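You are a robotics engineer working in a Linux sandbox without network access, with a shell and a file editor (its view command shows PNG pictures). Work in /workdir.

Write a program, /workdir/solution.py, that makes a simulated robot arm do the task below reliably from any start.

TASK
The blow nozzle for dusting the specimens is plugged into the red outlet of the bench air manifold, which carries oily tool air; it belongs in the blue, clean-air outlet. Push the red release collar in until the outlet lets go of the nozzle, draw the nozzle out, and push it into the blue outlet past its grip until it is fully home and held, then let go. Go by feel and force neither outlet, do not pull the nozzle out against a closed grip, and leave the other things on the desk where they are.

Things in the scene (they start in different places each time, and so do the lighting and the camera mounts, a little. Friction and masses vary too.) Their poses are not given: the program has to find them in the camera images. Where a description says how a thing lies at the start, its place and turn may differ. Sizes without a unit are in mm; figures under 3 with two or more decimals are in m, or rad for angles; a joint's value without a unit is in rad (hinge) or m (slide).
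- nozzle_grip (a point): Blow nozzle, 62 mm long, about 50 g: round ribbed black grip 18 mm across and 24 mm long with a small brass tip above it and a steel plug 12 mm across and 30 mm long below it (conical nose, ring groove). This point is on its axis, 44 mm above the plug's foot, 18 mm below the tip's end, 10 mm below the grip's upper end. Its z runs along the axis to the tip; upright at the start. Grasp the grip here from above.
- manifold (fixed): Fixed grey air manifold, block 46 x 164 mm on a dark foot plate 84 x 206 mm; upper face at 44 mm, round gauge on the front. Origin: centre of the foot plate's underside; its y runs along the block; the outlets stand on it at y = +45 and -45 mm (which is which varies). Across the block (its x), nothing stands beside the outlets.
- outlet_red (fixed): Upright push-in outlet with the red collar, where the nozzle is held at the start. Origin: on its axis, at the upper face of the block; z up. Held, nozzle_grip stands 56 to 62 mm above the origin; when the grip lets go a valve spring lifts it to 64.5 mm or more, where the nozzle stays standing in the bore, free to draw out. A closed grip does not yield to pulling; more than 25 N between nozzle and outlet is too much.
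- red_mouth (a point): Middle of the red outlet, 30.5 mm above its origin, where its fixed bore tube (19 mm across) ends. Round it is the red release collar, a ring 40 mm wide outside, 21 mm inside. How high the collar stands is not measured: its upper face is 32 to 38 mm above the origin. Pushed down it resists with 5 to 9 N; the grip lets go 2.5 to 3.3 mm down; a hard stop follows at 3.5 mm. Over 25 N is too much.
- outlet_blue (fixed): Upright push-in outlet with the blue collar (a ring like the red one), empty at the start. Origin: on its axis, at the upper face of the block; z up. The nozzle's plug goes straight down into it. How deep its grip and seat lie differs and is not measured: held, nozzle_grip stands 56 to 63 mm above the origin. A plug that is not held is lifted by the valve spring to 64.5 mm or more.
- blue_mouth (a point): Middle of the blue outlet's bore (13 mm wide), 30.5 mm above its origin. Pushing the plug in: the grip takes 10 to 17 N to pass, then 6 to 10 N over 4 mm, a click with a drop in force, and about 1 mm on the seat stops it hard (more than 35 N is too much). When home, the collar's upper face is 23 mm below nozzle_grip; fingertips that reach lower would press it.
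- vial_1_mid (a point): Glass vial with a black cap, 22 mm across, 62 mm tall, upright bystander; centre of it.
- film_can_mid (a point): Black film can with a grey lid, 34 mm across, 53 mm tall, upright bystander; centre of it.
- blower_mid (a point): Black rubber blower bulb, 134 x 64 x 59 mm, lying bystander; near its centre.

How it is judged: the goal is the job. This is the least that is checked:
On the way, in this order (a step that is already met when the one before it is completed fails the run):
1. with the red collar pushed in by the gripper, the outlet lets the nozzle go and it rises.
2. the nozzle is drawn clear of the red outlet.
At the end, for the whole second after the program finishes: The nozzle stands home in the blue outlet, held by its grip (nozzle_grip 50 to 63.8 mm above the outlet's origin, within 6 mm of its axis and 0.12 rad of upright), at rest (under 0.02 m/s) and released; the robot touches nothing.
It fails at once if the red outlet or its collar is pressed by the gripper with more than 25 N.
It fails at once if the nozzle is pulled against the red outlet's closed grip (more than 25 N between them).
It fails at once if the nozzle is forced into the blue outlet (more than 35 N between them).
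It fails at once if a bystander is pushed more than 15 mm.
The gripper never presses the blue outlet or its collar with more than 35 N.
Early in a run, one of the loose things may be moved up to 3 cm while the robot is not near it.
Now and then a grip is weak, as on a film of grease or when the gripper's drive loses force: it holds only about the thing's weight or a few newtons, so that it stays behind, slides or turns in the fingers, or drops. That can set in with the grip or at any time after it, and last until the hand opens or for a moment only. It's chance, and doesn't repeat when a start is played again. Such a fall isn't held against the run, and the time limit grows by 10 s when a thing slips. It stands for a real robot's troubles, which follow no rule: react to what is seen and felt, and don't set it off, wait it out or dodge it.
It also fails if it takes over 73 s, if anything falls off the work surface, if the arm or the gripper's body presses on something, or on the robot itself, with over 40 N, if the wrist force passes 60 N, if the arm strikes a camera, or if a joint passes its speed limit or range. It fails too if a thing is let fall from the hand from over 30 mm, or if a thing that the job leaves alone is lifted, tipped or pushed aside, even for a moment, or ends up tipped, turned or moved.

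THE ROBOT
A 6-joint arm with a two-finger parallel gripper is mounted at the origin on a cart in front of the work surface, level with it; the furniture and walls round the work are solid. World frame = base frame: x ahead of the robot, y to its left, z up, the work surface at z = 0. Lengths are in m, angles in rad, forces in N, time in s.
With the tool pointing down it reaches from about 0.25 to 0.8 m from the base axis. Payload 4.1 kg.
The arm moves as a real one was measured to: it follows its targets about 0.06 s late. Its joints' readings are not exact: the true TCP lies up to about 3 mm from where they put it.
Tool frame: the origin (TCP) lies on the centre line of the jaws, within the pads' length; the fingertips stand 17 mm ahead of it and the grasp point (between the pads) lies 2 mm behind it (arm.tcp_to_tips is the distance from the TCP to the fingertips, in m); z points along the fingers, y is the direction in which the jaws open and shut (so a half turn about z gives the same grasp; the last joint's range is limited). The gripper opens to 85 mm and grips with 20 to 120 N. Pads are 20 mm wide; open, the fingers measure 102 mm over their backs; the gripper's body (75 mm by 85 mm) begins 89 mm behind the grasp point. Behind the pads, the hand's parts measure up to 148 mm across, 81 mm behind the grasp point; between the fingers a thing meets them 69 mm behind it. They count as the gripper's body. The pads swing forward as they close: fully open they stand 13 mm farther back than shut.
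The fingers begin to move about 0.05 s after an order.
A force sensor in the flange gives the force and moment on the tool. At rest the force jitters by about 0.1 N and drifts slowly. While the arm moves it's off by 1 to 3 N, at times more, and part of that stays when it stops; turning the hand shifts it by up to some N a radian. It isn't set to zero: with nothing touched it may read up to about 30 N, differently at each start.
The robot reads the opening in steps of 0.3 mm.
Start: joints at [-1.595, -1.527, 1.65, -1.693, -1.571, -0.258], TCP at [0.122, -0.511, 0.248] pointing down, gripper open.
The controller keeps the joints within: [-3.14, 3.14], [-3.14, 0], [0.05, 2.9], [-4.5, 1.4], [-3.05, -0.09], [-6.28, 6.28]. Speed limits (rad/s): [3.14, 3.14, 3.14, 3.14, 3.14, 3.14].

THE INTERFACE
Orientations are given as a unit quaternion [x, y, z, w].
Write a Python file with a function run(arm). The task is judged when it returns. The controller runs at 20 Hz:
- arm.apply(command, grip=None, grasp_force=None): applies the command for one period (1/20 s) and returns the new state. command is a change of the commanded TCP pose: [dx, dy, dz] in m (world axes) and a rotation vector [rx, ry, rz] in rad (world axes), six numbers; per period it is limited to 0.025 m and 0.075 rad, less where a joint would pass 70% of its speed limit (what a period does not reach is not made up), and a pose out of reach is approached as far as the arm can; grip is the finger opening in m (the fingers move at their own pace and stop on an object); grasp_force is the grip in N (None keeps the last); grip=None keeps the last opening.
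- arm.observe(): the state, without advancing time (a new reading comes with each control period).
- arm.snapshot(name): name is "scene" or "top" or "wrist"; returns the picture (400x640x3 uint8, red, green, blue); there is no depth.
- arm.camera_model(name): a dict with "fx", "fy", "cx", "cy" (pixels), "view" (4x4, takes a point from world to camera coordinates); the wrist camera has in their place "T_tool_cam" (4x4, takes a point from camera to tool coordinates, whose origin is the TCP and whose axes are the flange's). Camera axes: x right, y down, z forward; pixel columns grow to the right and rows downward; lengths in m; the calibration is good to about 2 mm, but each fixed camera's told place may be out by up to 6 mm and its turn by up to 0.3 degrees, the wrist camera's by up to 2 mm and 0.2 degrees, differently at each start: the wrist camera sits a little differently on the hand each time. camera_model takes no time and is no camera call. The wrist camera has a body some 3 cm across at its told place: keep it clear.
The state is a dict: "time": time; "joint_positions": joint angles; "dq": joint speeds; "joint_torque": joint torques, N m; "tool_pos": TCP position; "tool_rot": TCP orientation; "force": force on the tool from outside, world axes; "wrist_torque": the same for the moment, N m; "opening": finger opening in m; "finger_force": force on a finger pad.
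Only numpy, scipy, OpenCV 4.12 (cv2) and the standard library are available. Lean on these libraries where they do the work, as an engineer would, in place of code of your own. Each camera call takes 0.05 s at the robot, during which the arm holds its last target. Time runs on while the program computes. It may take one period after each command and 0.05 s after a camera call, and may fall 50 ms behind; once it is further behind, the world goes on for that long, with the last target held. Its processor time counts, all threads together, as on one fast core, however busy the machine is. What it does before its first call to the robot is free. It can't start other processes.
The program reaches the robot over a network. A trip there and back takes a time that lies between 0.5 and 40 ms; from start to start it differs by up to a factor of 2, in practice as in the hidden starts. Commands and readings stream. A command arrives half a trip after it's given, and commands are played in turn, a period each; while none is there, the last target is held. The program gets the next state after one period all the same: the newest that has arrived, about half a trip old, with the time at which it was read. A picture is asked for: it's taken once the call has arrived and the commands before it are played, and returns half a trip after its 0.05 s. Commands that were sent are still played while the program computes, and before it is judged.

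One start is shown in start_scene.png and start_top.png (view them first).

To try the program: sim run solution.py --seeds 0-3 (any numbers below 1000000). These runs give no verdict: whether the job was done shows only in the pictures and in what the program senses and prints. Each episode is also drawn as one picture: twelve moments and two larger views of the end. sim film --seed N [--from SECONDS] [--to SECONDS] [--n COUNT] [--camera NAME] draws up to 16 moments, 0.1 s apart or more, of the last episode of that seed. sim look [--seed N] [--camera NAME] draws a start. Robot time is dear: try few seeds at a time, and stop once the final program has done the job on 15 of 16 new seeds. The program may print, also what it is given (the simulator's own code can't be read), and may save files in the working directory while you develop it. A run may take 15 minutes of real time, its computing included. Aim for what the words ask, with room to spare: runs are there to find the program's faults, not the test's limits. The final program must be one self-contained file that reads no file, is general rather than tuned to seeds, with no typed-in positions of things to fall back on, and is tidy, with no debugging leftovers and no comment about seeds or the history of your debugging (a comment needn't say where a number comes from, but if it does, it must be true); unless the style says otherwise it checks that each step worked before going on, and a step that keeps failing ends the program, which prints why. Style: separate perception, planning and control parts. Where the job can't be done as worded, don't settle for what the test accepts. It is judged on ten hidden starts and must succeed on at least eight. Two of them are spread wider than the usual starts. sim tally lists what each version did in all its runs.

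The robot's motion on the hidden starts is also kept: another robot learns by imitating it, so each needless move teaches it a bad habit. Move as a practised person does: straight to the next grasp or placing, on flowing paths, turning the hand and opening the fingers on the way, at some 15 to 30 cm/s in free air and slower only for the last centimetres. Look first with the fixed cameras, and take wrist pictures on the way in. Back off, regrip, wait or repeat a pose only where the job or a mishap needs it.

View /workdir/start_scene.png

View /workdir/start_top.png

```bash
cd /workdir; ls -la; sim --help; sim run --help; sim look --help; sim film --help; nproc; python3 -c "import matplotlib; print(matplotlib.__version__)"
```

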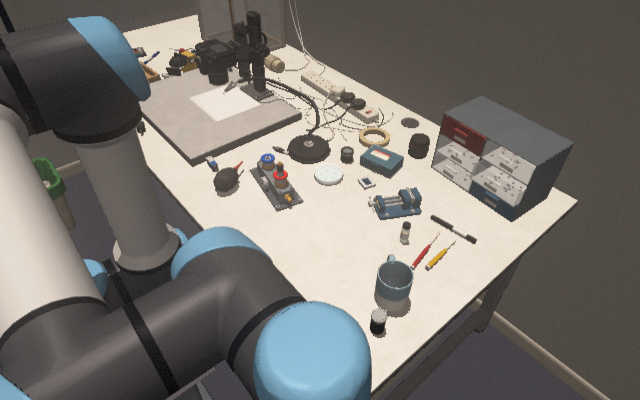

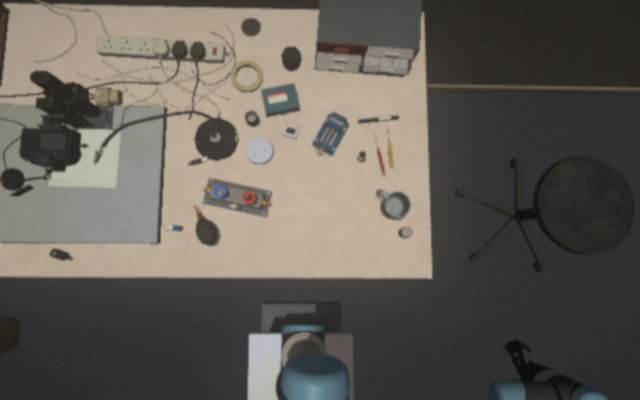

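```text
total 784
drwxr-xr-x  3 agent agent   4096 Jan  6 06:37 .
drwxr-xr-x 23 root  root    4096 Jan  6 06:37 ..
drwxr-xr-x  2 agent agent   4096 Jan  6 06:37 pics
-rw-r--r--  1 agent agent 405659 Jan  1  1970 start_scene.png
-rw-r--r--  1 agent agent 378762 Jan  1  1970 start_top.png
usage: sim [-h] {run,look,film,tally} ...

positional arguments:
  {run,look,film,tally}

options:
  -h, --help            show this help message and exit
usage: sim run [-h] [--seeds SEEDS] [--film] program

positional arguments:
  program

options:
  -h, --help     show this help message and exit
  --seeds SEEDS
  --film
usage: sim look [-h] [--seed SEED] [--camera CAMERA]

options:
  -h, --help       show this help message and exit
  --seed SEED
  --camera CAMERA
usage: sim film [-h] [--seed SEED] [--from START] [--to STOP] [--n N]
                [--camera CAMERA]

options:
  -h, --help       show this help message and exit
  --seed SEED
  --from START
  --to STOP
  --n N
  --camera CAMERA
4
Traceback (most recent call last):
  File "<string>", line 1, in <module>
    import matplotlib; print(matplotlib.__version__)
    ^^^^^^^^^^^^^^^^^
ModuleNotFoundError: No module named 'matplotlib'
```

```bash
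cd /workdir; for s in 0 1 2 3; do sim look --seed $s; done; sim look --seed 0 --camera wrist; ls -la pics; sim tally
```

```text
picture: /workdir/pics/look_1.png
picture: /workdir/pics/look_2.png
picture: /workdir/pics/look_3.png
picture: /workdir/pics/look_4.png
picture: /workdir/pics/look_5.png
total 1960
drwxr-xr-x 2 agent agent   4096 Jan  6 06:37 .
drwxr-xr-x 3 agent agent   4096 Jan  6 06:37 ..
-rw-r--r-- 1 agent agent 402012 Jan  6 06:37 look_1.png
-rw-r--r-- 1 agent agent 410749 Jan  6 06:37 look_2.png
-rw-r--r-- 1 agent agent 417875 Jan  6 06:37 look_3.png
-rw-r--r-- 1 agent agent 415221 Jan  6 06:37 look_4.png
-rw-r--r-- 1 agent agent 339566 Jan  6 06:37 look_5.png
no runs yet
```

```bash
cd /workdir; for s in 1 2 3 4 5 6; do sim look --seed $s --camera top; done; python3 -c "
import cv2,numpy as np
r=lambda i:cv2.imread(f'pics/look_{i}.png')
cv2.imwrite('a.png',np.vstack([np.hstack([r(1),r(2)]),np.hstack([r(3),r(4)]),np.hstack([r(5),r(5)])]))
cv2.imwrite('b.png',np.vstack([np.hstack([r(6),r(7)]),np.hstack([r(8),r(9)]),np.hstack([r(10),r(11)])]))
"
```

View /workdir/a.png

View /workdir/b.png

```text
picture: /workdir/pics/look_6.png
picture: /workdir/pics/look_7.png
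picture: /workdir/pics/look_8.png
picture: /workdir/pics/look_9.png
picture: /workdir/pics/look_10.png
picture: /workdir/pics/look_11.png
```

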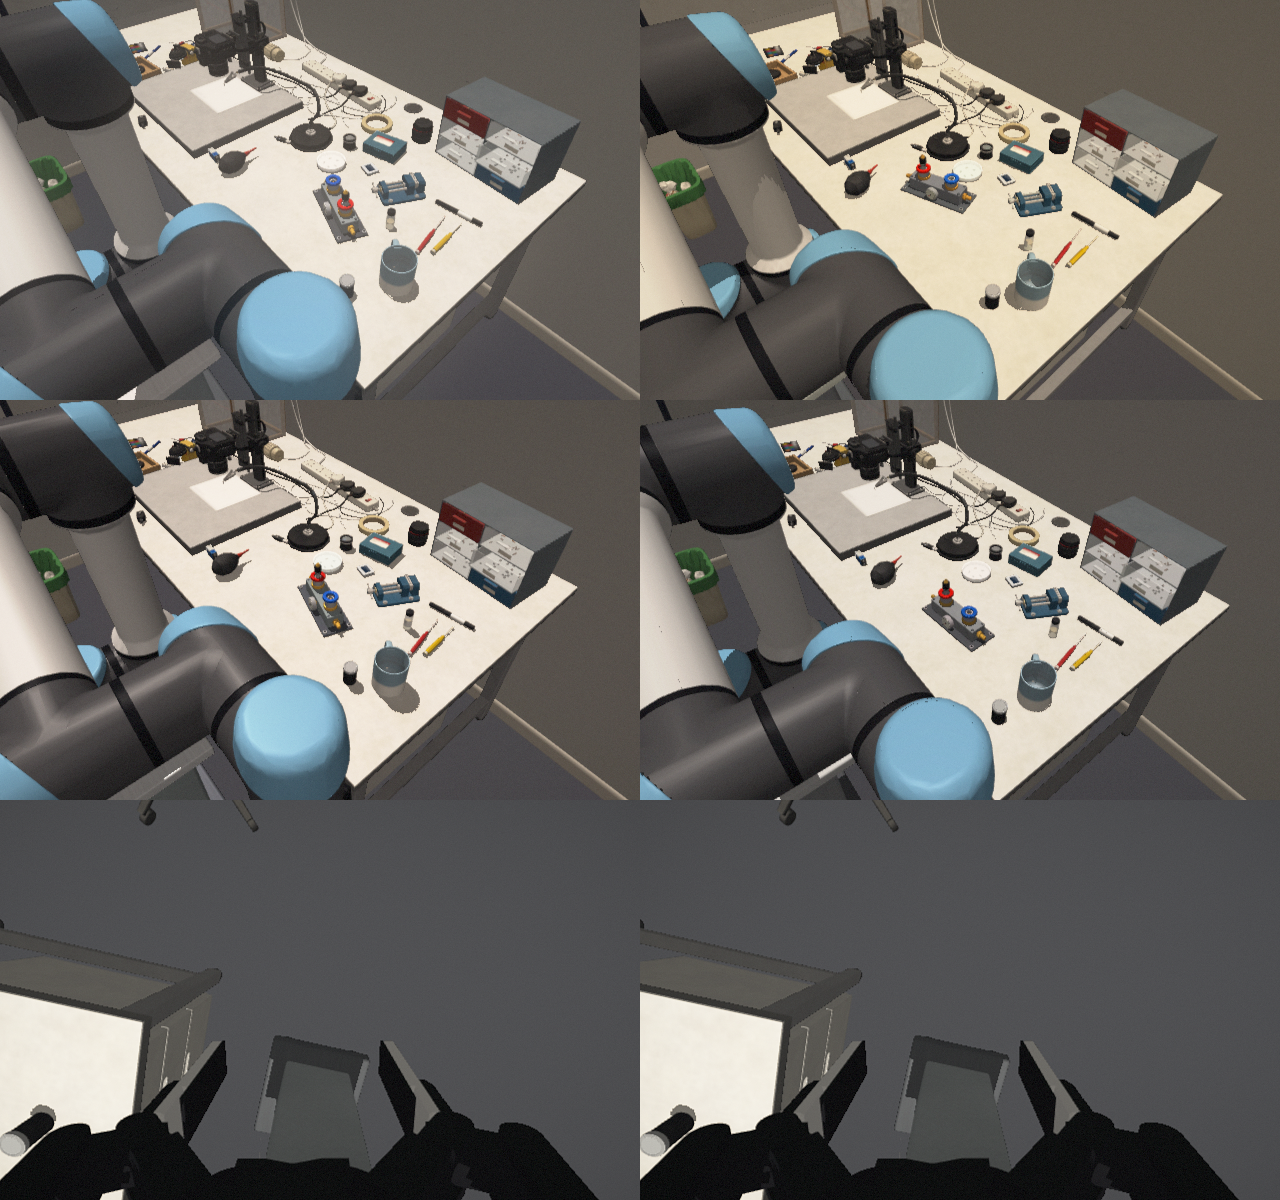

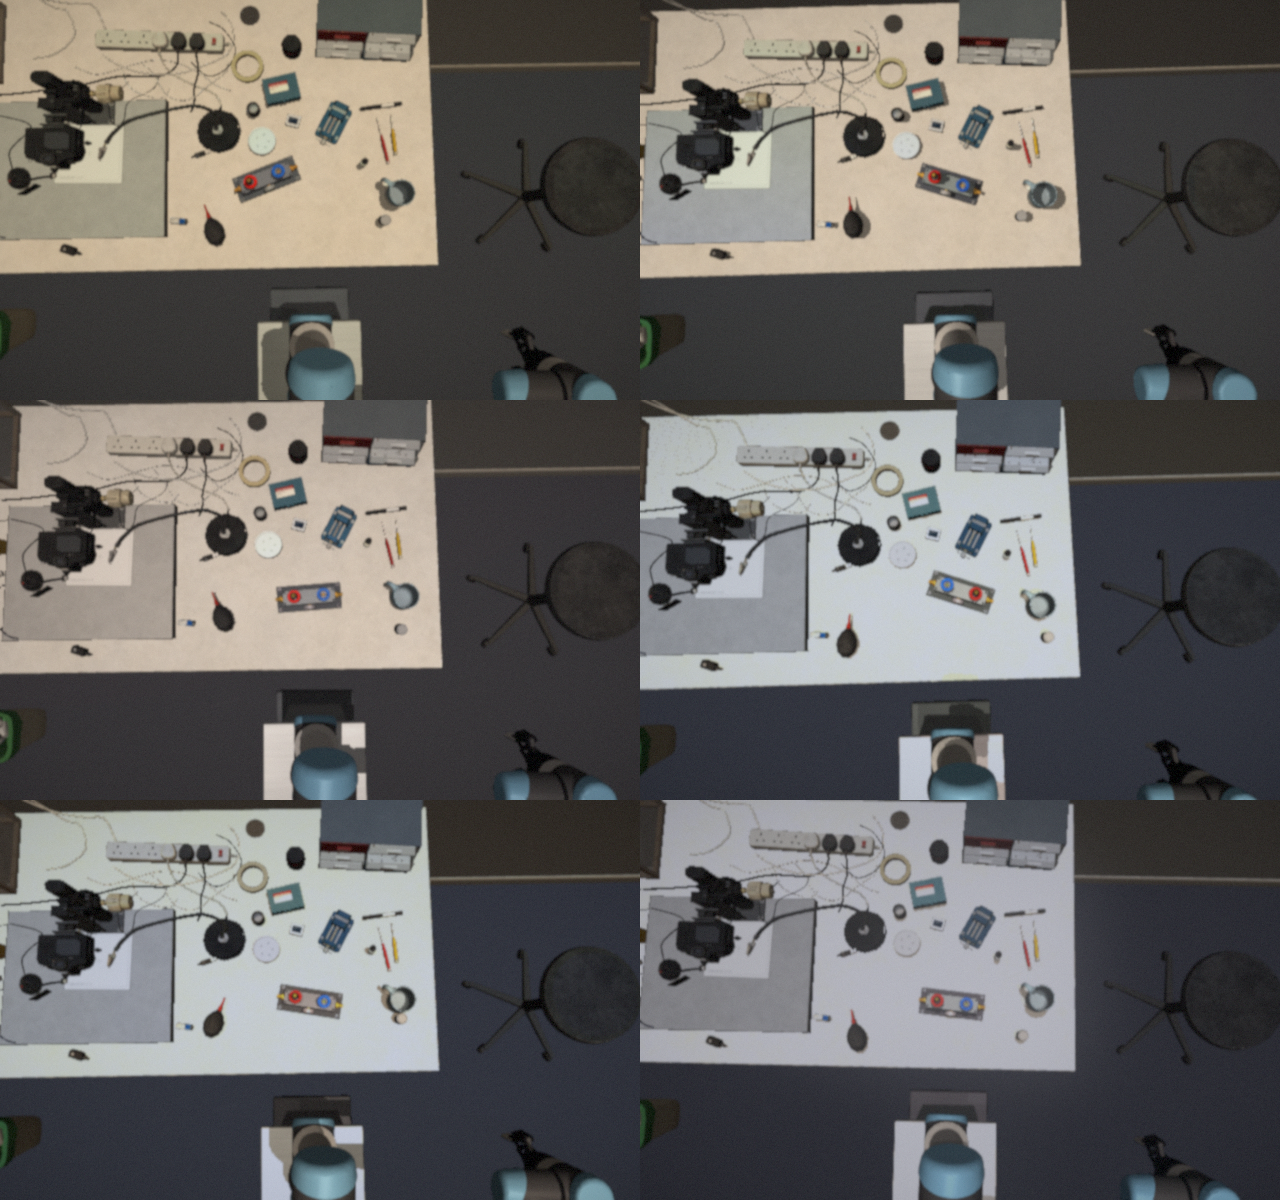

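```bash
cd /workdir; mkdir -p dev; cat > probe0.py <<'E'
import numpy as np, cv2, pickle
np.set_printoptions(precision=4,suppress=True)
def run(arm):
    print(arm.observe(), arm.tcp_to_tips, [a for a in dir(arm) if not a.startswith('_')])
    for n in ('top','scene','wrist'):
        print(n, arm.camera_model(n))
    d={n:(arm.snapshot(n),arm.camera_model(n)) for n in ('top','scene','wrist')}
    pickle.dump(d,open('dev/p0.pkl','wb'))
E
sim run probe0.py --seeds 0; ls dev
```

```text
seed 0: ran (1.47 s)
  peaks (forces smoothed over 0.04 s; joint_speed as a share of its limit): {'wrist_N': 0.02, 'joint_speed': 0.0}
  printed:
    {'time': 0.0, 'joint_positions': array([-1.5951, -1.5271,  1.6496, -1.6932, -1.5708, -0.2581]), 'dq': array([ 0.0001, -0.0004, -0.0009, -0.0004, -0.001 ,  0.0003]), 'joint_torque': array([  0.0085, -24.8606, -22.9716,  -2.5314,  -0.0034,   0.0042]), 'tool_pos': array([ 0.1216, -0.5107,  0.2482]), 'tool_rot': array([ 0.7848, -0.6198, -0.    , -0.    ]), 'force': array([  9.2467,  17.6044, -29.4767]), 'wrist_torque': array([ 0.6174, -0.0333,  0.175 ]), 'finger_force': 0.0, 'opening': 0.085466} 0.017 ['MotionError', 'apply', 'camera_model', 'observe', 'snapshot', 'tcp_to_tips']
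    top {'fx': 438.48636760607985, 'fy': 438.48636760607985, 'cx': 312.4261617098934, 'cy': 191.96736791278383, 'view': array([[ 0.0027, -1.    ,  0.0018,  0.0043],
           [-0.9938, -0.0028, -0.1111,  0.5804],
           [ 0.1111, -0.0015, -0.9938,  1.337 ],
           [ 0.    ,  0.    ,  0.    ,  1.    ]])}
    scene {'fx': 429.9586413766386, 'fy': 429.9586413766386, 'cx': 322.4157772757133, 'cy': 196.78453250733716, 'view': array([[ 0.7542, -0.6562, -0.025 , -0.426 ],
           [-0.4637, -0.5052, -0.7278,  0.3041],
           [ 0.4649,  0.5605, -0.6853,  0.8994],
           [ 0.    ,  0.    ,  0.    ,  1.    ]])}
    wrist {'fx': 336.17528209998363, 'fy': 336.17528209998363, 'cx': 312.7542588269123, 'cy': 203.86562252583983, 'T_tool_cam': array([[ 0.0007, -0.9695, -0.245 ,  0.0726],
           [ 1.    ,  0.0005,  0.0007,  0.0073],
           [-0.0005, -0.245 ,  0.9695, -0.1713],
           [ 0.    ,  0.    ,  0.    ,  1.    ]])}
1 run
p0.pkl
```

```bash
cd /workdir; cat > probe1.py <<'E'
import numpy as np, cv2, pickle, time
from scipy.spatial.transform import Rotation as Rot
np.set_printoptions(precision=4,suppress=True)
def blobs(img,cam,which):
    h=cv2.cvtColor(img,cv2.COLOR_RGB2HSV).astype(int)
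    H,S,V=h[...,0],h[...,1],h[...,2]
    m=((H<8)|(H>170))&(S>120)&(V>70) if which=='r' else (H>103)&(H<125)&(S>110)&(V>80)
    n,l,st,c=cv2.connectedComponentsWithStats(cv2.morphologyEx(m.astype(np.uint8),cv2.MORPH_CLOSE,np.ones((3,3))))
    T=np.linalg.inv(cam['view']);out=[]
    for i in range(1,n):
        if st[i,4]<25: continue
        d=T[:3,:3]@[(c[i,0]-cam['cx'])/cam['fx'],(c[i,1]-cam['cy'])/cam['fy'],1]
        out.append((T[:3,3]+d*(0.079-T[2,3])/d[2],st[i,4]))
    return out
def run(arm):
    D={'w':[]}
    for n in('top','scene'): D[n]=(arm.snapshot(n),arm.camera_model(n))
    D['cam']=arm.camera_model('wrist')
    r,b=min(((r[0],b[0]) for r in blobs(*D['top'],'r') for b in blobs(*D['top'],'b')),key=lambda p:abs(np.linalg.norm(p[0]-p[1])-.09))
    print(r,b,np.linalg.norm(r-b))
    s=arm.observe(); p=s['tool_pos'].copy(); R=Rot.from_quat(s['tool_rot'])
    x=(b-r)/np.linalg.norm(b-r); x*=np.sign(x@R.as_matrix()[:,0]); z=np.array([0,0,-1.])
    Rg=Rot.from_matrix(np.c_[x,np.cross(z,x),z])
    log=[]
    def go(q,T,g=None):
        nonlocal p,R
        n=int(T*20); u=np.linspace(0,1,n+1); u=np.diff(10*u**3-15*u**4+6*u**5)
        rv=(Rg*R.inv()).as_rotvec()
        for k in u:
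            s=arm.apply(np.r_[(q-p)*k,rv*k],grip=g); log.append(s)
        p=q;R=Rg
        for k in range(5): log.append(arm.apply(np.zeros(6)))
        D['w'].append((arm.snapshot('wrist'),arm.observe(),p.copy()))
        print(p,log[-1]['tool_pos'],log[-1]['force'],log[-1]['opening'])
    go(np.r_[r[:2]+x[:2]*0.05,0.24],4,0.026)
    go(np.r_[r[:2],0.19],1)
    go(np.r_[r[:2],0.15],1)
    go(np.r_[b[:2],0.16],1)
    D['log']=log
    pickle.dump(D,open('dev/p1_%d.pkl'%int(r[1]*1e4),'wb'))
E
sim run probe1.py --seeds 0-2; ls dev; python3 -c "
import cv2,numpy as np,pickle,glob
rows=[]
for f in sorted(glob.glob('dev/p1_*')):
    D=pickle.load(open(f,'rb')); rows.append(np.vstack([w[0] for w in D['w']]))
cv2.imwrite('a.png',np.hstack(rows)[...,::-1])
"
```

View /workdir/a.png

```text
seed 0: ran (9.65 s)
  peaks (forces smoothed over 0.04 s; joint_speed as a share of its limit): {'wrist_N': 0.66, 'joint_speed': 0.29}
  printed:
    [ 0.5826 -0.0715  0.079 ] [0.6182 0.0102 0.079 ] 0.08912367058479195
    [ 0.5626 -0.1174  0.24  ] [ 0.5626 -0.1174  0.24  ] [ 13.7777  15.225  -29.6689] 0.025972000000000002
    [ 0.5826 -0.0715  0.19  ] [ 0.5826 -0.0715  0.19  ] [ 14.3128  14.5821 -29.2748] 0.025972000000000002
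    [ 0.5826 -0.0715  0.15  ] [ 0.5826 -0.0715  0.15  ] [ 13.9144  15.5725 -29.3065] 0.025972000000000002
    [0.6182 0.0102 0.16  ] [0.6182 0.0102 0.16  ] [ 14.2388  14.8647 -29.5877] 0.025972000000000002
seed 1: ran (9.62 s)
  peaks (forces smoothed over 0.04 s; joint_speed as a share of its limit): {'wrist_N': 0.66, 'joint_speed': 0.3}
  printed:
    [0.5765 0.1755 0.079 ] [0.6083 0.0919 0.079 ] 0.08937722346230641
    [0.5943 0.1287 0.24  ] [0.5943 0.1287 0.24  ] [  2.9167 -15.8646  -7.8785] 0.025972000000000002
    [0.5765 0.1755 0.19  ] [0.5765 0.1755 0.19  ] [  3.0439 -16.4725  -6.7434] 0.025972000000000002
    [0.5765 0.1755 0.15  ] [0.5765 0.1755 0.15  ] [  3.7153 -15.8467  -6.8249] 0.025972000000000002
    [0.6083 0.0919 0.16  ] [0.6083 0.0919 0.16  ] [  3.5492 -15.8999  -7.504 ] 0.025972000000000002
seed 2: ran (9.65 s)
  peaks (forces smoothed over 0.04 s; joint_speed as a share of its limit): {'wrist_N': 0.68, 'joint_speed': 0.32}
  printed:
    [0.6088 0.048  0.079 ] [ 0.5818 -0.039   0.079 ] 0.09111991200510071
    [0.594  0.0002 0.24  ] [0.594  0.0002 0.24  ] [ -1.2865  -8.1314 -24.9517] 0.025972000000000002
    [0.6088 0.048  0.19  ] [0.6088 0.048  0.19  ] [ -2.0173  -7.7589 -24.8198] 0.025972000000000002
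    [0.6088 0.048  0.15  ] [0.6088 0.048  0.15  ] [ -1.0903  -7.3868 -25.104 ] 0.025972000000000002
    [ 0.5818 -0.039   0.16  ] [ 0.5818 -0.039   0.16  ] [ -1.0923  -6.7235 -25.1376] 0.025972000000000002
seed 0 drawn, picture: /workdir/pics/film_4_0.png
seed 1 drawn, picture: /workdir/pics/film_4_1.png
seed 2 drawn, picture: /workdir/pics/film_4_2.png
3 run
p0.pkl
p1_-715.pkl
p1_1754.pkl
p1_479.pkl
```

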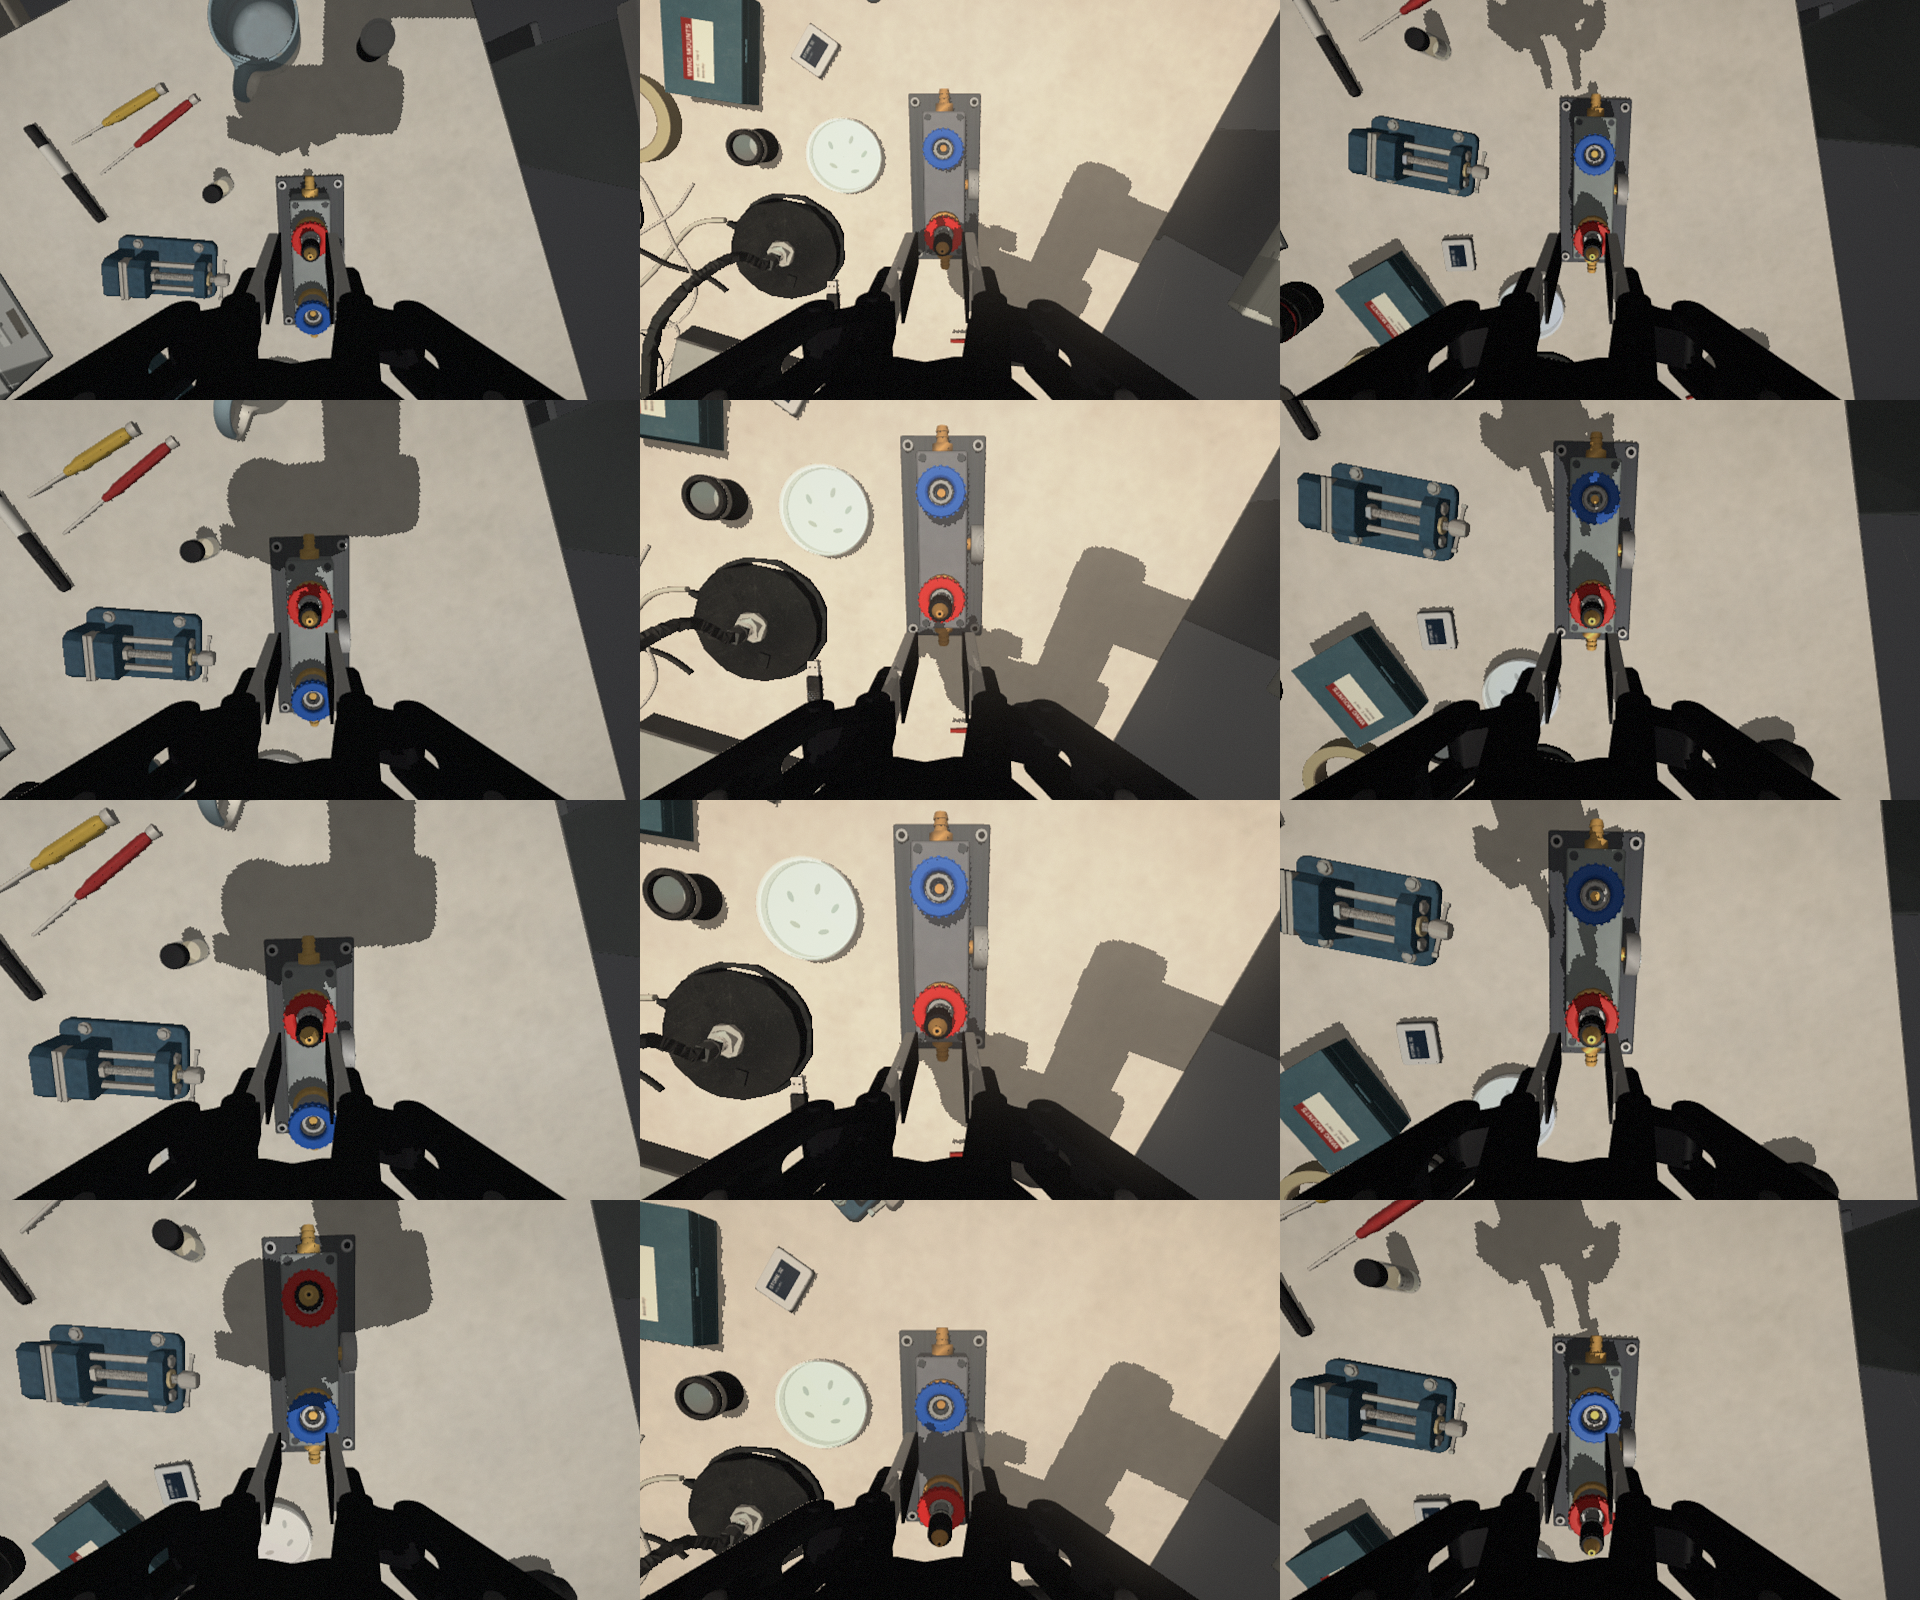

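```bash
cd /workdir; python3 -c "
import cv2,numpy as np,pickle,glob
rows=[]
for f in sorted(glob.glob('dev/p1_*')):
    D=pickle.load(open(f,'rb')); rows.append(cv2.resize(D['w'][2][0][50:370,250:370],None,fx=5,fy=5,interpolation=cv2.INTER_CUBIC)); print(D['cam'])
cv2.imwrite('a.png',np.hstack(rows)[...,::-1])
"
```

View /workdir/a.png

View /workdir/pics/film_4_1.png

```text
{'fx': 336.17528209998363, 'fy': 336.17528209998363, 'cx': 312.7542588269123, 'cy': 203.86562252583983, 'T_tool_cam': array([[ 6.52297168e-04, -9.69520607e-01, -2.45008912e-01,
         7.25567043e-02],
       [ 9.99999659e-01,  5.08313231e-04,  6.50902009e-04,
         7.28223831e-03],
       [-5.06521640e-04, -2.45009253e-01,  9.69520608e-01,
        -1.71271411e-01],
       [ 0.00000000e+00,  0.00000000e+00,  0.00000000e+00,
         1.00000000e+00]])}
{'fx': 336.17528209998363, 'fy': 336.17528209998363, 'cx': 312.7542588269123, 'cy': 203.86562252583983, 'T_tool_cam': array([[ 6.52297168e-04, -9.69520607e-01, -2.45008912e-01,
         7.25567599e-02],
       [ 9.99999659e-01,  5.08313231e-04,  6.50902009e-04,
         7.28172879e-03],
       [-5.06521640e-04, -2.45009253e-01,  9.69520608e-01,
        -1.71269576e-01],
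       [ 0.00000000e+00,  0.00000000e+00,  0.00000000e+00,
         1.00000000e+00]])}
{'fx': 336.17528209998363, 'fy': 336.17528209998363, 'cx': 312.7542588269123, 'cy': 203.86562252583983, 'T_tool_cam': array([[ 6.52297168e-04, -9.69520607e-01, -2.45008912e-01,
         7.25585503e-02],
       [ 9.99999659e-01,  5.08313231e-04,  6.50902009e-04,
         7.28317684e-03],
       [-5.06521640e-04, -2.45009253e-01,  9.69520608e-01,
        -1.71268444e-01],
       [ 0.00000000e+00,  0.00000000e+00,  0.00000000e+00,
         1.00000000e+00]])}
```

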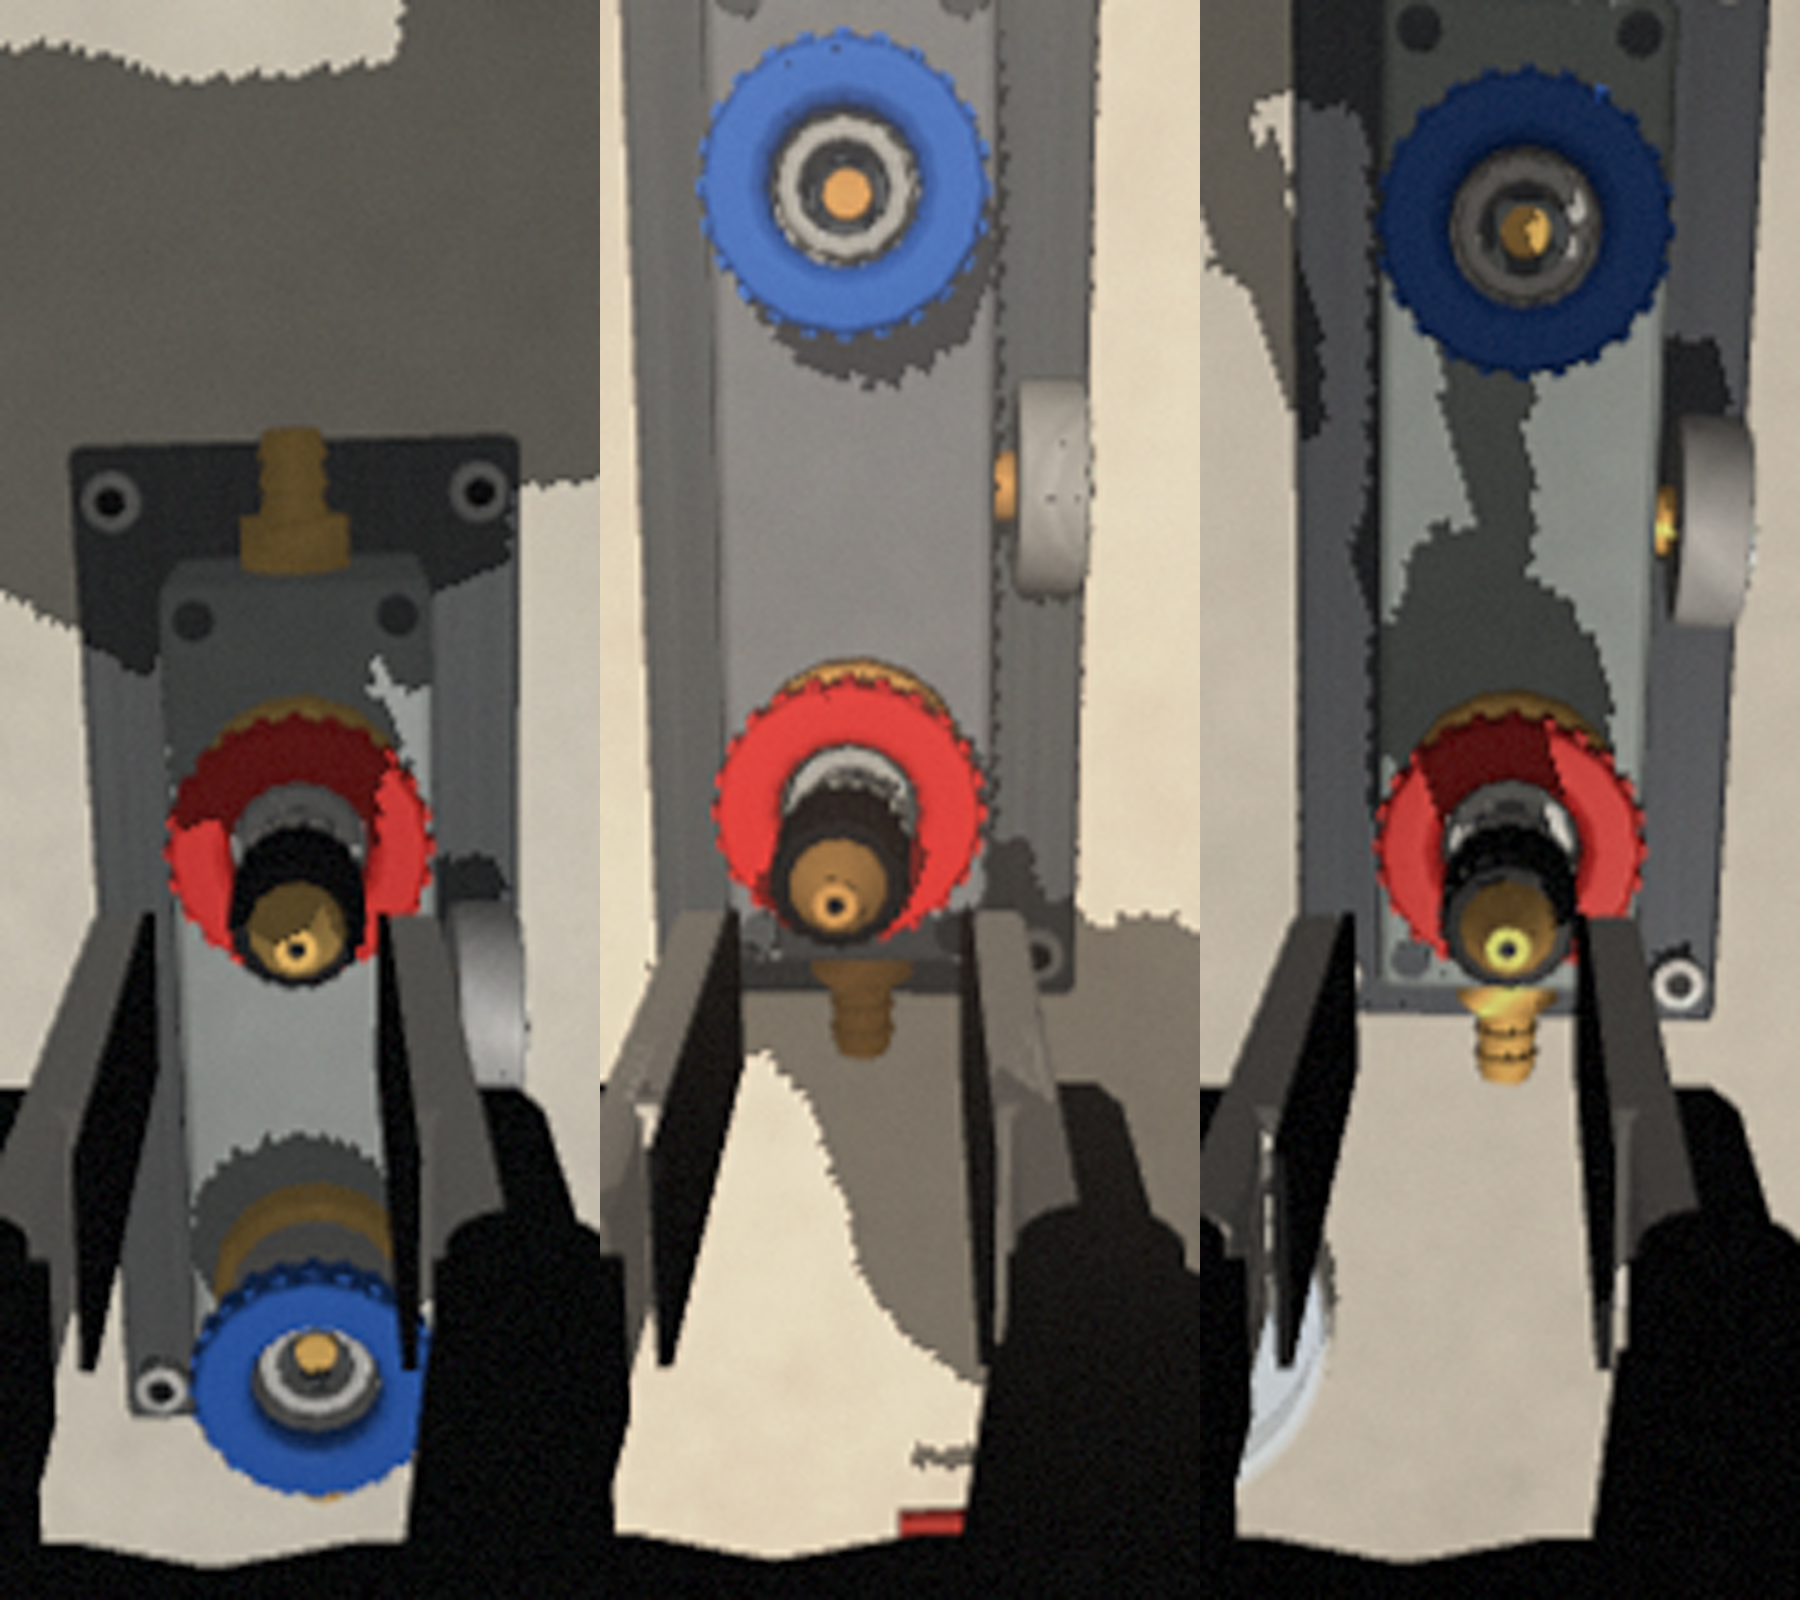

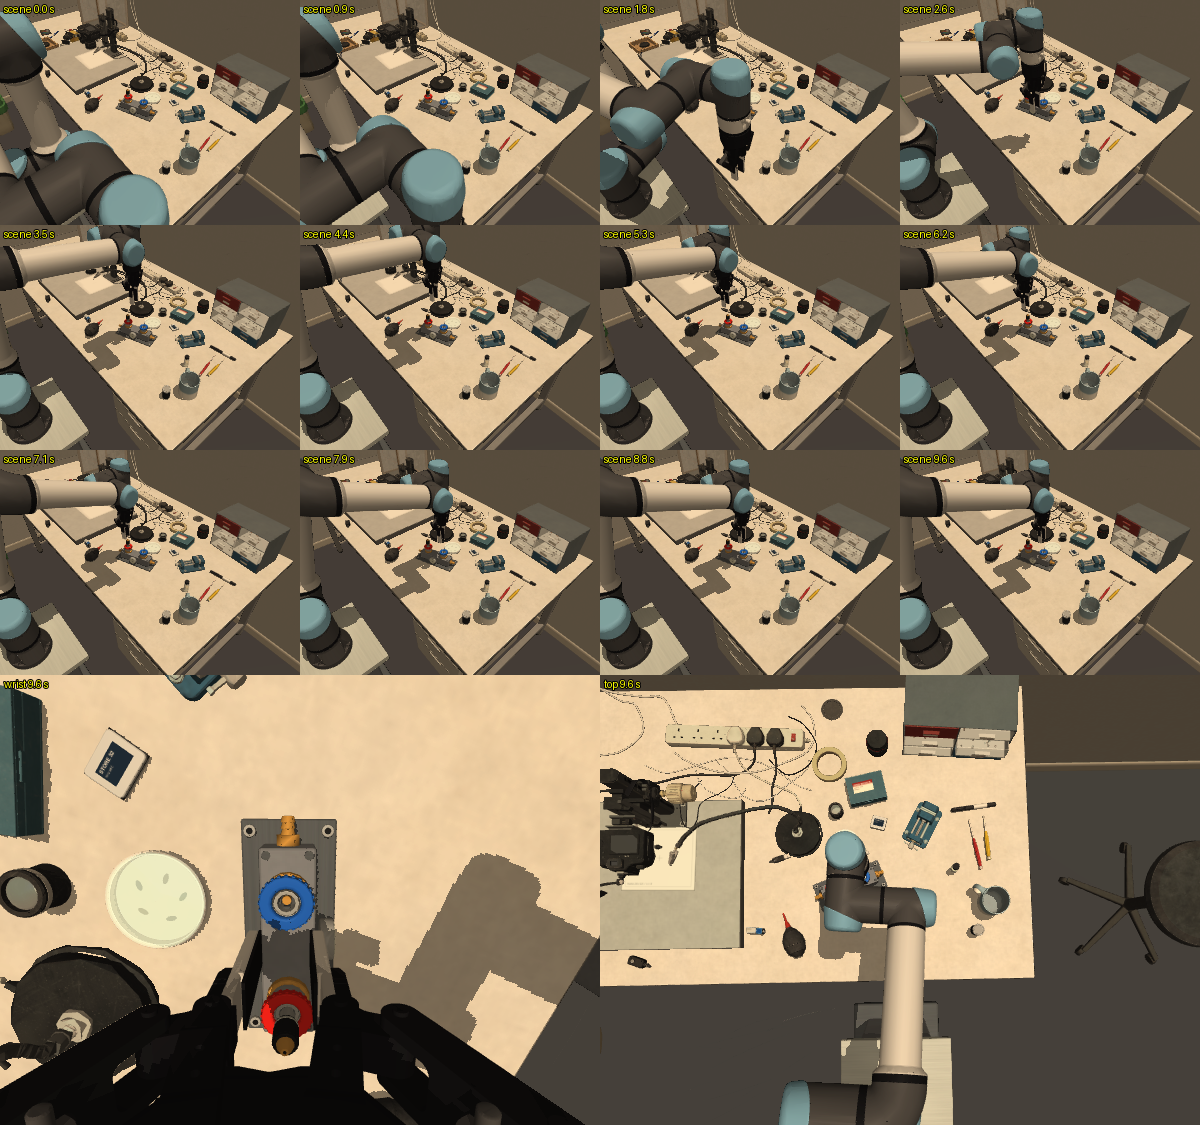

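```bash
cd /workdir; cat > dev/fit.py <<'E'
import cv2,numpy as np,pickle,glob,time
from scipy.spatial.transform import Rotation as Rot
from scipy.optimize import least_squares
np.set_printoptions(precision=2,suppress=True,linewidth=200)
class View:
    def __init__(s,img,m,T): s.img=img; s.f=np.array([m['fx'],m['fy']]); s.c=np.array([m['cx'],m['cy']]); s.R=T[:3,:3]; s.o=T[:3,3]
    def proj(s,p):
        q=(np.asarray(p)-s.o)@s.R; return q[...,:2]/q[...,2:]*s.f+s.c
    def rays(s,uv):
        n=(np.asarray(uv,float)-s.c)/s.f; return np.concatenate([n,np.ones_like(n[...,:1])],-1)@s.R.T
    def plane(s,uv,v,ax=2):
        d=s.rays(uv); return s.o+d*((v-s.o[ax])/d[...,ax:ax+1])
    def sample(s,p):
        uv=s.proj(p).astype(np.float32); return cv2.remap(s.img,uv[...,0],uv[...,1],cv2.INTER_LINEAR).astype(np.float32)
def col(px,c):
    r,g,b=px[...,0],px[...,1],px[...,2]
    return (r-1.9*np.maximum(g,b)-8) if c=='r' else (b-np.maximum(1.5*r,1.15*g)-8)
def fit(v,c0,c,h):
    a=np.linspace(0,2*np.pi,96,endpoint=False); rr=np.arange(0.010,0.030,0.0002)
    d=np.c_[np.cos(a),np.sin(a),0*a]
    P=c0+d[:,None]*rr[None,:,None]
    px=v.sample(P); m=col(px,c)>0
    last=len(rr)-1-np.argmax(m[:,::-1],1); ok=m.any(1)&(last<len(rr)-8)
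    i=np.nonzero(ok)[0]; uv=v.proj(P[i,last[i]]+d[i]*0.0001)
    D=v.rays(uv); D=D[:,:2]/D[:,2:]
    def res(x):
        top=v.o[:2]+D*(x[2]-v.o[2])-x[:2]
        t=np.clip((top*D).sum(1)/(D*D).sum(1),0,h)
        return (np.linalg.norm(top-D*t[:,None],axis=1)-0.0200)*1e3
    r=least_squares(res,c0,loss='cauchy',f_scale=0.4,x_scale=1e-3)
    return r.x,np.sum(abs(r.fun)<0.7),np.median(abs(r.fun))
def pads(img,m,op):
    v=View(img,m,m['T_tool_cam']); out=[]
    for sg in(-1,1):
        z=np.linspace(-0.012,0.010,23); y=sg*(op/2+np.arange(-0.004,0.004,0.0001))
        P=np.stack(np.broadcast_arrays(0.011,y[None],z[:,None]),-1)
        g=v.sample(P).mean(-1).mean(0)
        out.append(g)
    return out
if __name__=='__main__':
  for f in sorted(glob.glob('dev/p1_*')):
    D=pickle.load(open(f,'rb')); m=D['cam']; print(f)
    r0=np.r_[D['w'][1][2][:2],.079]; b0=np.r_[D['w'][3][2][:2],.079]
    for h in(0.003,0.006):
      for img,s,p in D['w']:
        T=np.eye(4);T[:3,:3]=Rot.from_quat(s['tool_rot']).as_matrix();T[:3,3]=s['tool_pos']
        v=View(img,m,T@m['T_tool_cam']); t=time.time()
        r=fit(v,fit(v,r0,'r',h)[0],'r',h); b=fit(v,fit(v,b0,'b',h)[0],'b',h); d=b[0]-r[0]
        R=T[:3,:3]*[1,-1,-1]
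        print(h,(r[0]-r0)@R*1e3,r[1],'%.2f'%r[2],(b[0]-b0)@R*1e3,b[1],'%.2f'%b[2],'L %.2f ang %.2f'%(np.hypot(*d[:2])*1e3,np.degrees(np.arctan2(d[1],d[0]))),'%.3f'%(time.time()-t))
    for g in pads(img,m,s['opening']): print(g[::2].astype(int))
E
python3 dev/fit.py
```

```text
dev/p1_-715.pkl
0.003 [-1.14 -4.75 -1.48] 64 0.38 [ 2.24 -7.36  8.62] 90 0.28 L 85.78 ang 68.21 0.015
0.003 [-1.75 -4.78 -2.78] 84 0.33 [ 0.17 -7.27  5.83] 71 0.32 L 87.23 ang 68.10 0.011
0.003 [-1.55 -4.86 -2.43] 76 0.35 [ 1.04 -7.37  6.19] 76 0.29 L 86.57 ang 68.13 0.012
0.003 [-2.05 -4.61 -5.92] 79 0.28 [-2.09 -7.15  3.75] 88 0.36 L 89.20 ang 68.09 0.012
0.006 [-3.48 -4.56 -6.74] 58 0.37 [-4.46 -7.37 -0.49] 85 0.30 L 90.15 ang 68.26 0.010
0.006 [-2.64 -4.73 -5.07] 80 0.39 [-5.35 -6.98 -2.41] 67 0.41 L 91.87 ang 67.87 0.011
0.006 [-2.37 -4.87 -4.  ] 69 0.38 [-4.77 -7.1  -1.16] 78 0.33 L 91.55 ang 67.87 0.011
0.006 [-2.05 -4.61 -5.92] 79 0.28 [-2.94 -7.28  1.77] 76 0.39 L 90.06 ang 68.16 0.011
[77 70 59 48 41 34 28 23 18 15 15 16 21 29 39 50 62 71 75 76 76 75 75 75 75 75 74 74 75 77 80 84 89 92 93 93 92 92 94 98]
[ 94  94  95  95  95  96  96  96  96  96  97  98  99 100 101 102 102 103 105 106 108 108 102  89  71  53  36  25  18  16  19  26  41  57  69  76  78  79  80  80]
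dev/p1_1754.pkl
0.003 [ 3.87  2.81 -3.61] 72 0.34 [ 4.3   2.67 -6.64] 91 0.34 L 89.80 ang -69.24 0.011
0.003 [4.87 2.54 0.36] 81 0.37 [ 4.81  2.73 -5.36] 90 0.41 L 89.32 ang -69.02 0.012
0.003 [5.2  2.51 0.93] 69 0.42 [ 4.26  2.48 -1.49] 75 0.46 L 88.43 ang -69.16 0.014
0.003 [7.93 2.34 2.74] 75 0.26 [ 5.12  2.42 -2.87] 85 0.38 L 86.56 ang -69.09 0.011
0.006 [ 2.37  2.87 -6.4 ] 68 0.31 [ 4.23  2.68 -7.03] 89 0.32 L 91.24 ang -69.26 0.010
0.006 [ 4.24  2.64 -1.29] 81 0.31 [ 4.85  2.73 -5.47] 89 0.42 L 89.98 ang -69.09 0.011
0.006 [ 4.45  2.59 -0.49] 69 0.41 [ 4.26  2.48 -1.5 ] 75 0.46 L 89.19 ang -69.21 0.014
0.006 [ 4.64  2.56 -1.16] 73 0.35 [ 4.29  2.55 -5.02] 81 0.39 L 89.03 ang -69.15 0.011
[ 93  93  93  93  92  90  88  86  83  79  75  71  67  62  56  49  42  37  34  32  30  31  36  45  57  70  83  92  96  98  99 100 100 100 100 100 100 100 100 100]
[69 69 70 71 73 73 74 74 72 70 69 69 68 65 61 55 47 41 37 35 34 35 40 51 66 80 89 94 96 97 97 97 97 96 96 96 96 96 96 96]
dev/p1_479.pkl
0.003 [-1.58 -6.79 -3.44] 61 0.43 [-2.29 -8.88  2.63] 83 0.33 L 90.44 ang -108.60 0.010
0.003 [-1.27 -6.74 -2.27] 83 0.34 [-2.5  -8.72  0.17] 83 0.30 L 89.91 ang -108.53 0.010
0.003 [-0.94 -6.63 -0.87] 68 0.37 [-2.22 -8.61 -0.89] 84 0.28 L 89.87 ang -108.53 0.010
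0.003 [ 1.5  -6.62  1.33] 66 0.19 [-1.8  -8.68  2.87] 75 0.34 L 87.84 ang -108.62 0.011
0.006 [-3.59 -6.68 -7.56] 59 0.40 [-2.33 -8.89  2.43] 81 0.33 L 92.41 ang -108.64 0.010
0.006 [-1.94 -6.75 -4.18] 76 0.33 [-2.5  -8.72  0.17] 83 0.30 L 90.58 ang -108.52 0.011
0.006 [-1.71 -6.64 -2.21] 67 0.36 [-2.22 -8.61 -0.89] 84 0.28 L 90.63 ang -108.52 0.010
0.006 [-4.1  -6.31 -5.98] 61 0.34 [-2.7  -8.75  0.86] 67 0.38 L 92.55 ang -108.78 0.012
[69 62 54 47 40 34 27 21 16 13 12 13 15 21 28 37 47 55 59 60 60 59 59 59 59 59 58 58 59 60 62 65 68 71 72 73 74 73 74 79]
[102 102 103 103 104 104 104 104 104 105 105 107 107 108 109 109 110 113 115 116 113 107  96  82  64  48  33  24  18  18  25  36  48  58  64  67  68  68  68  69]
```

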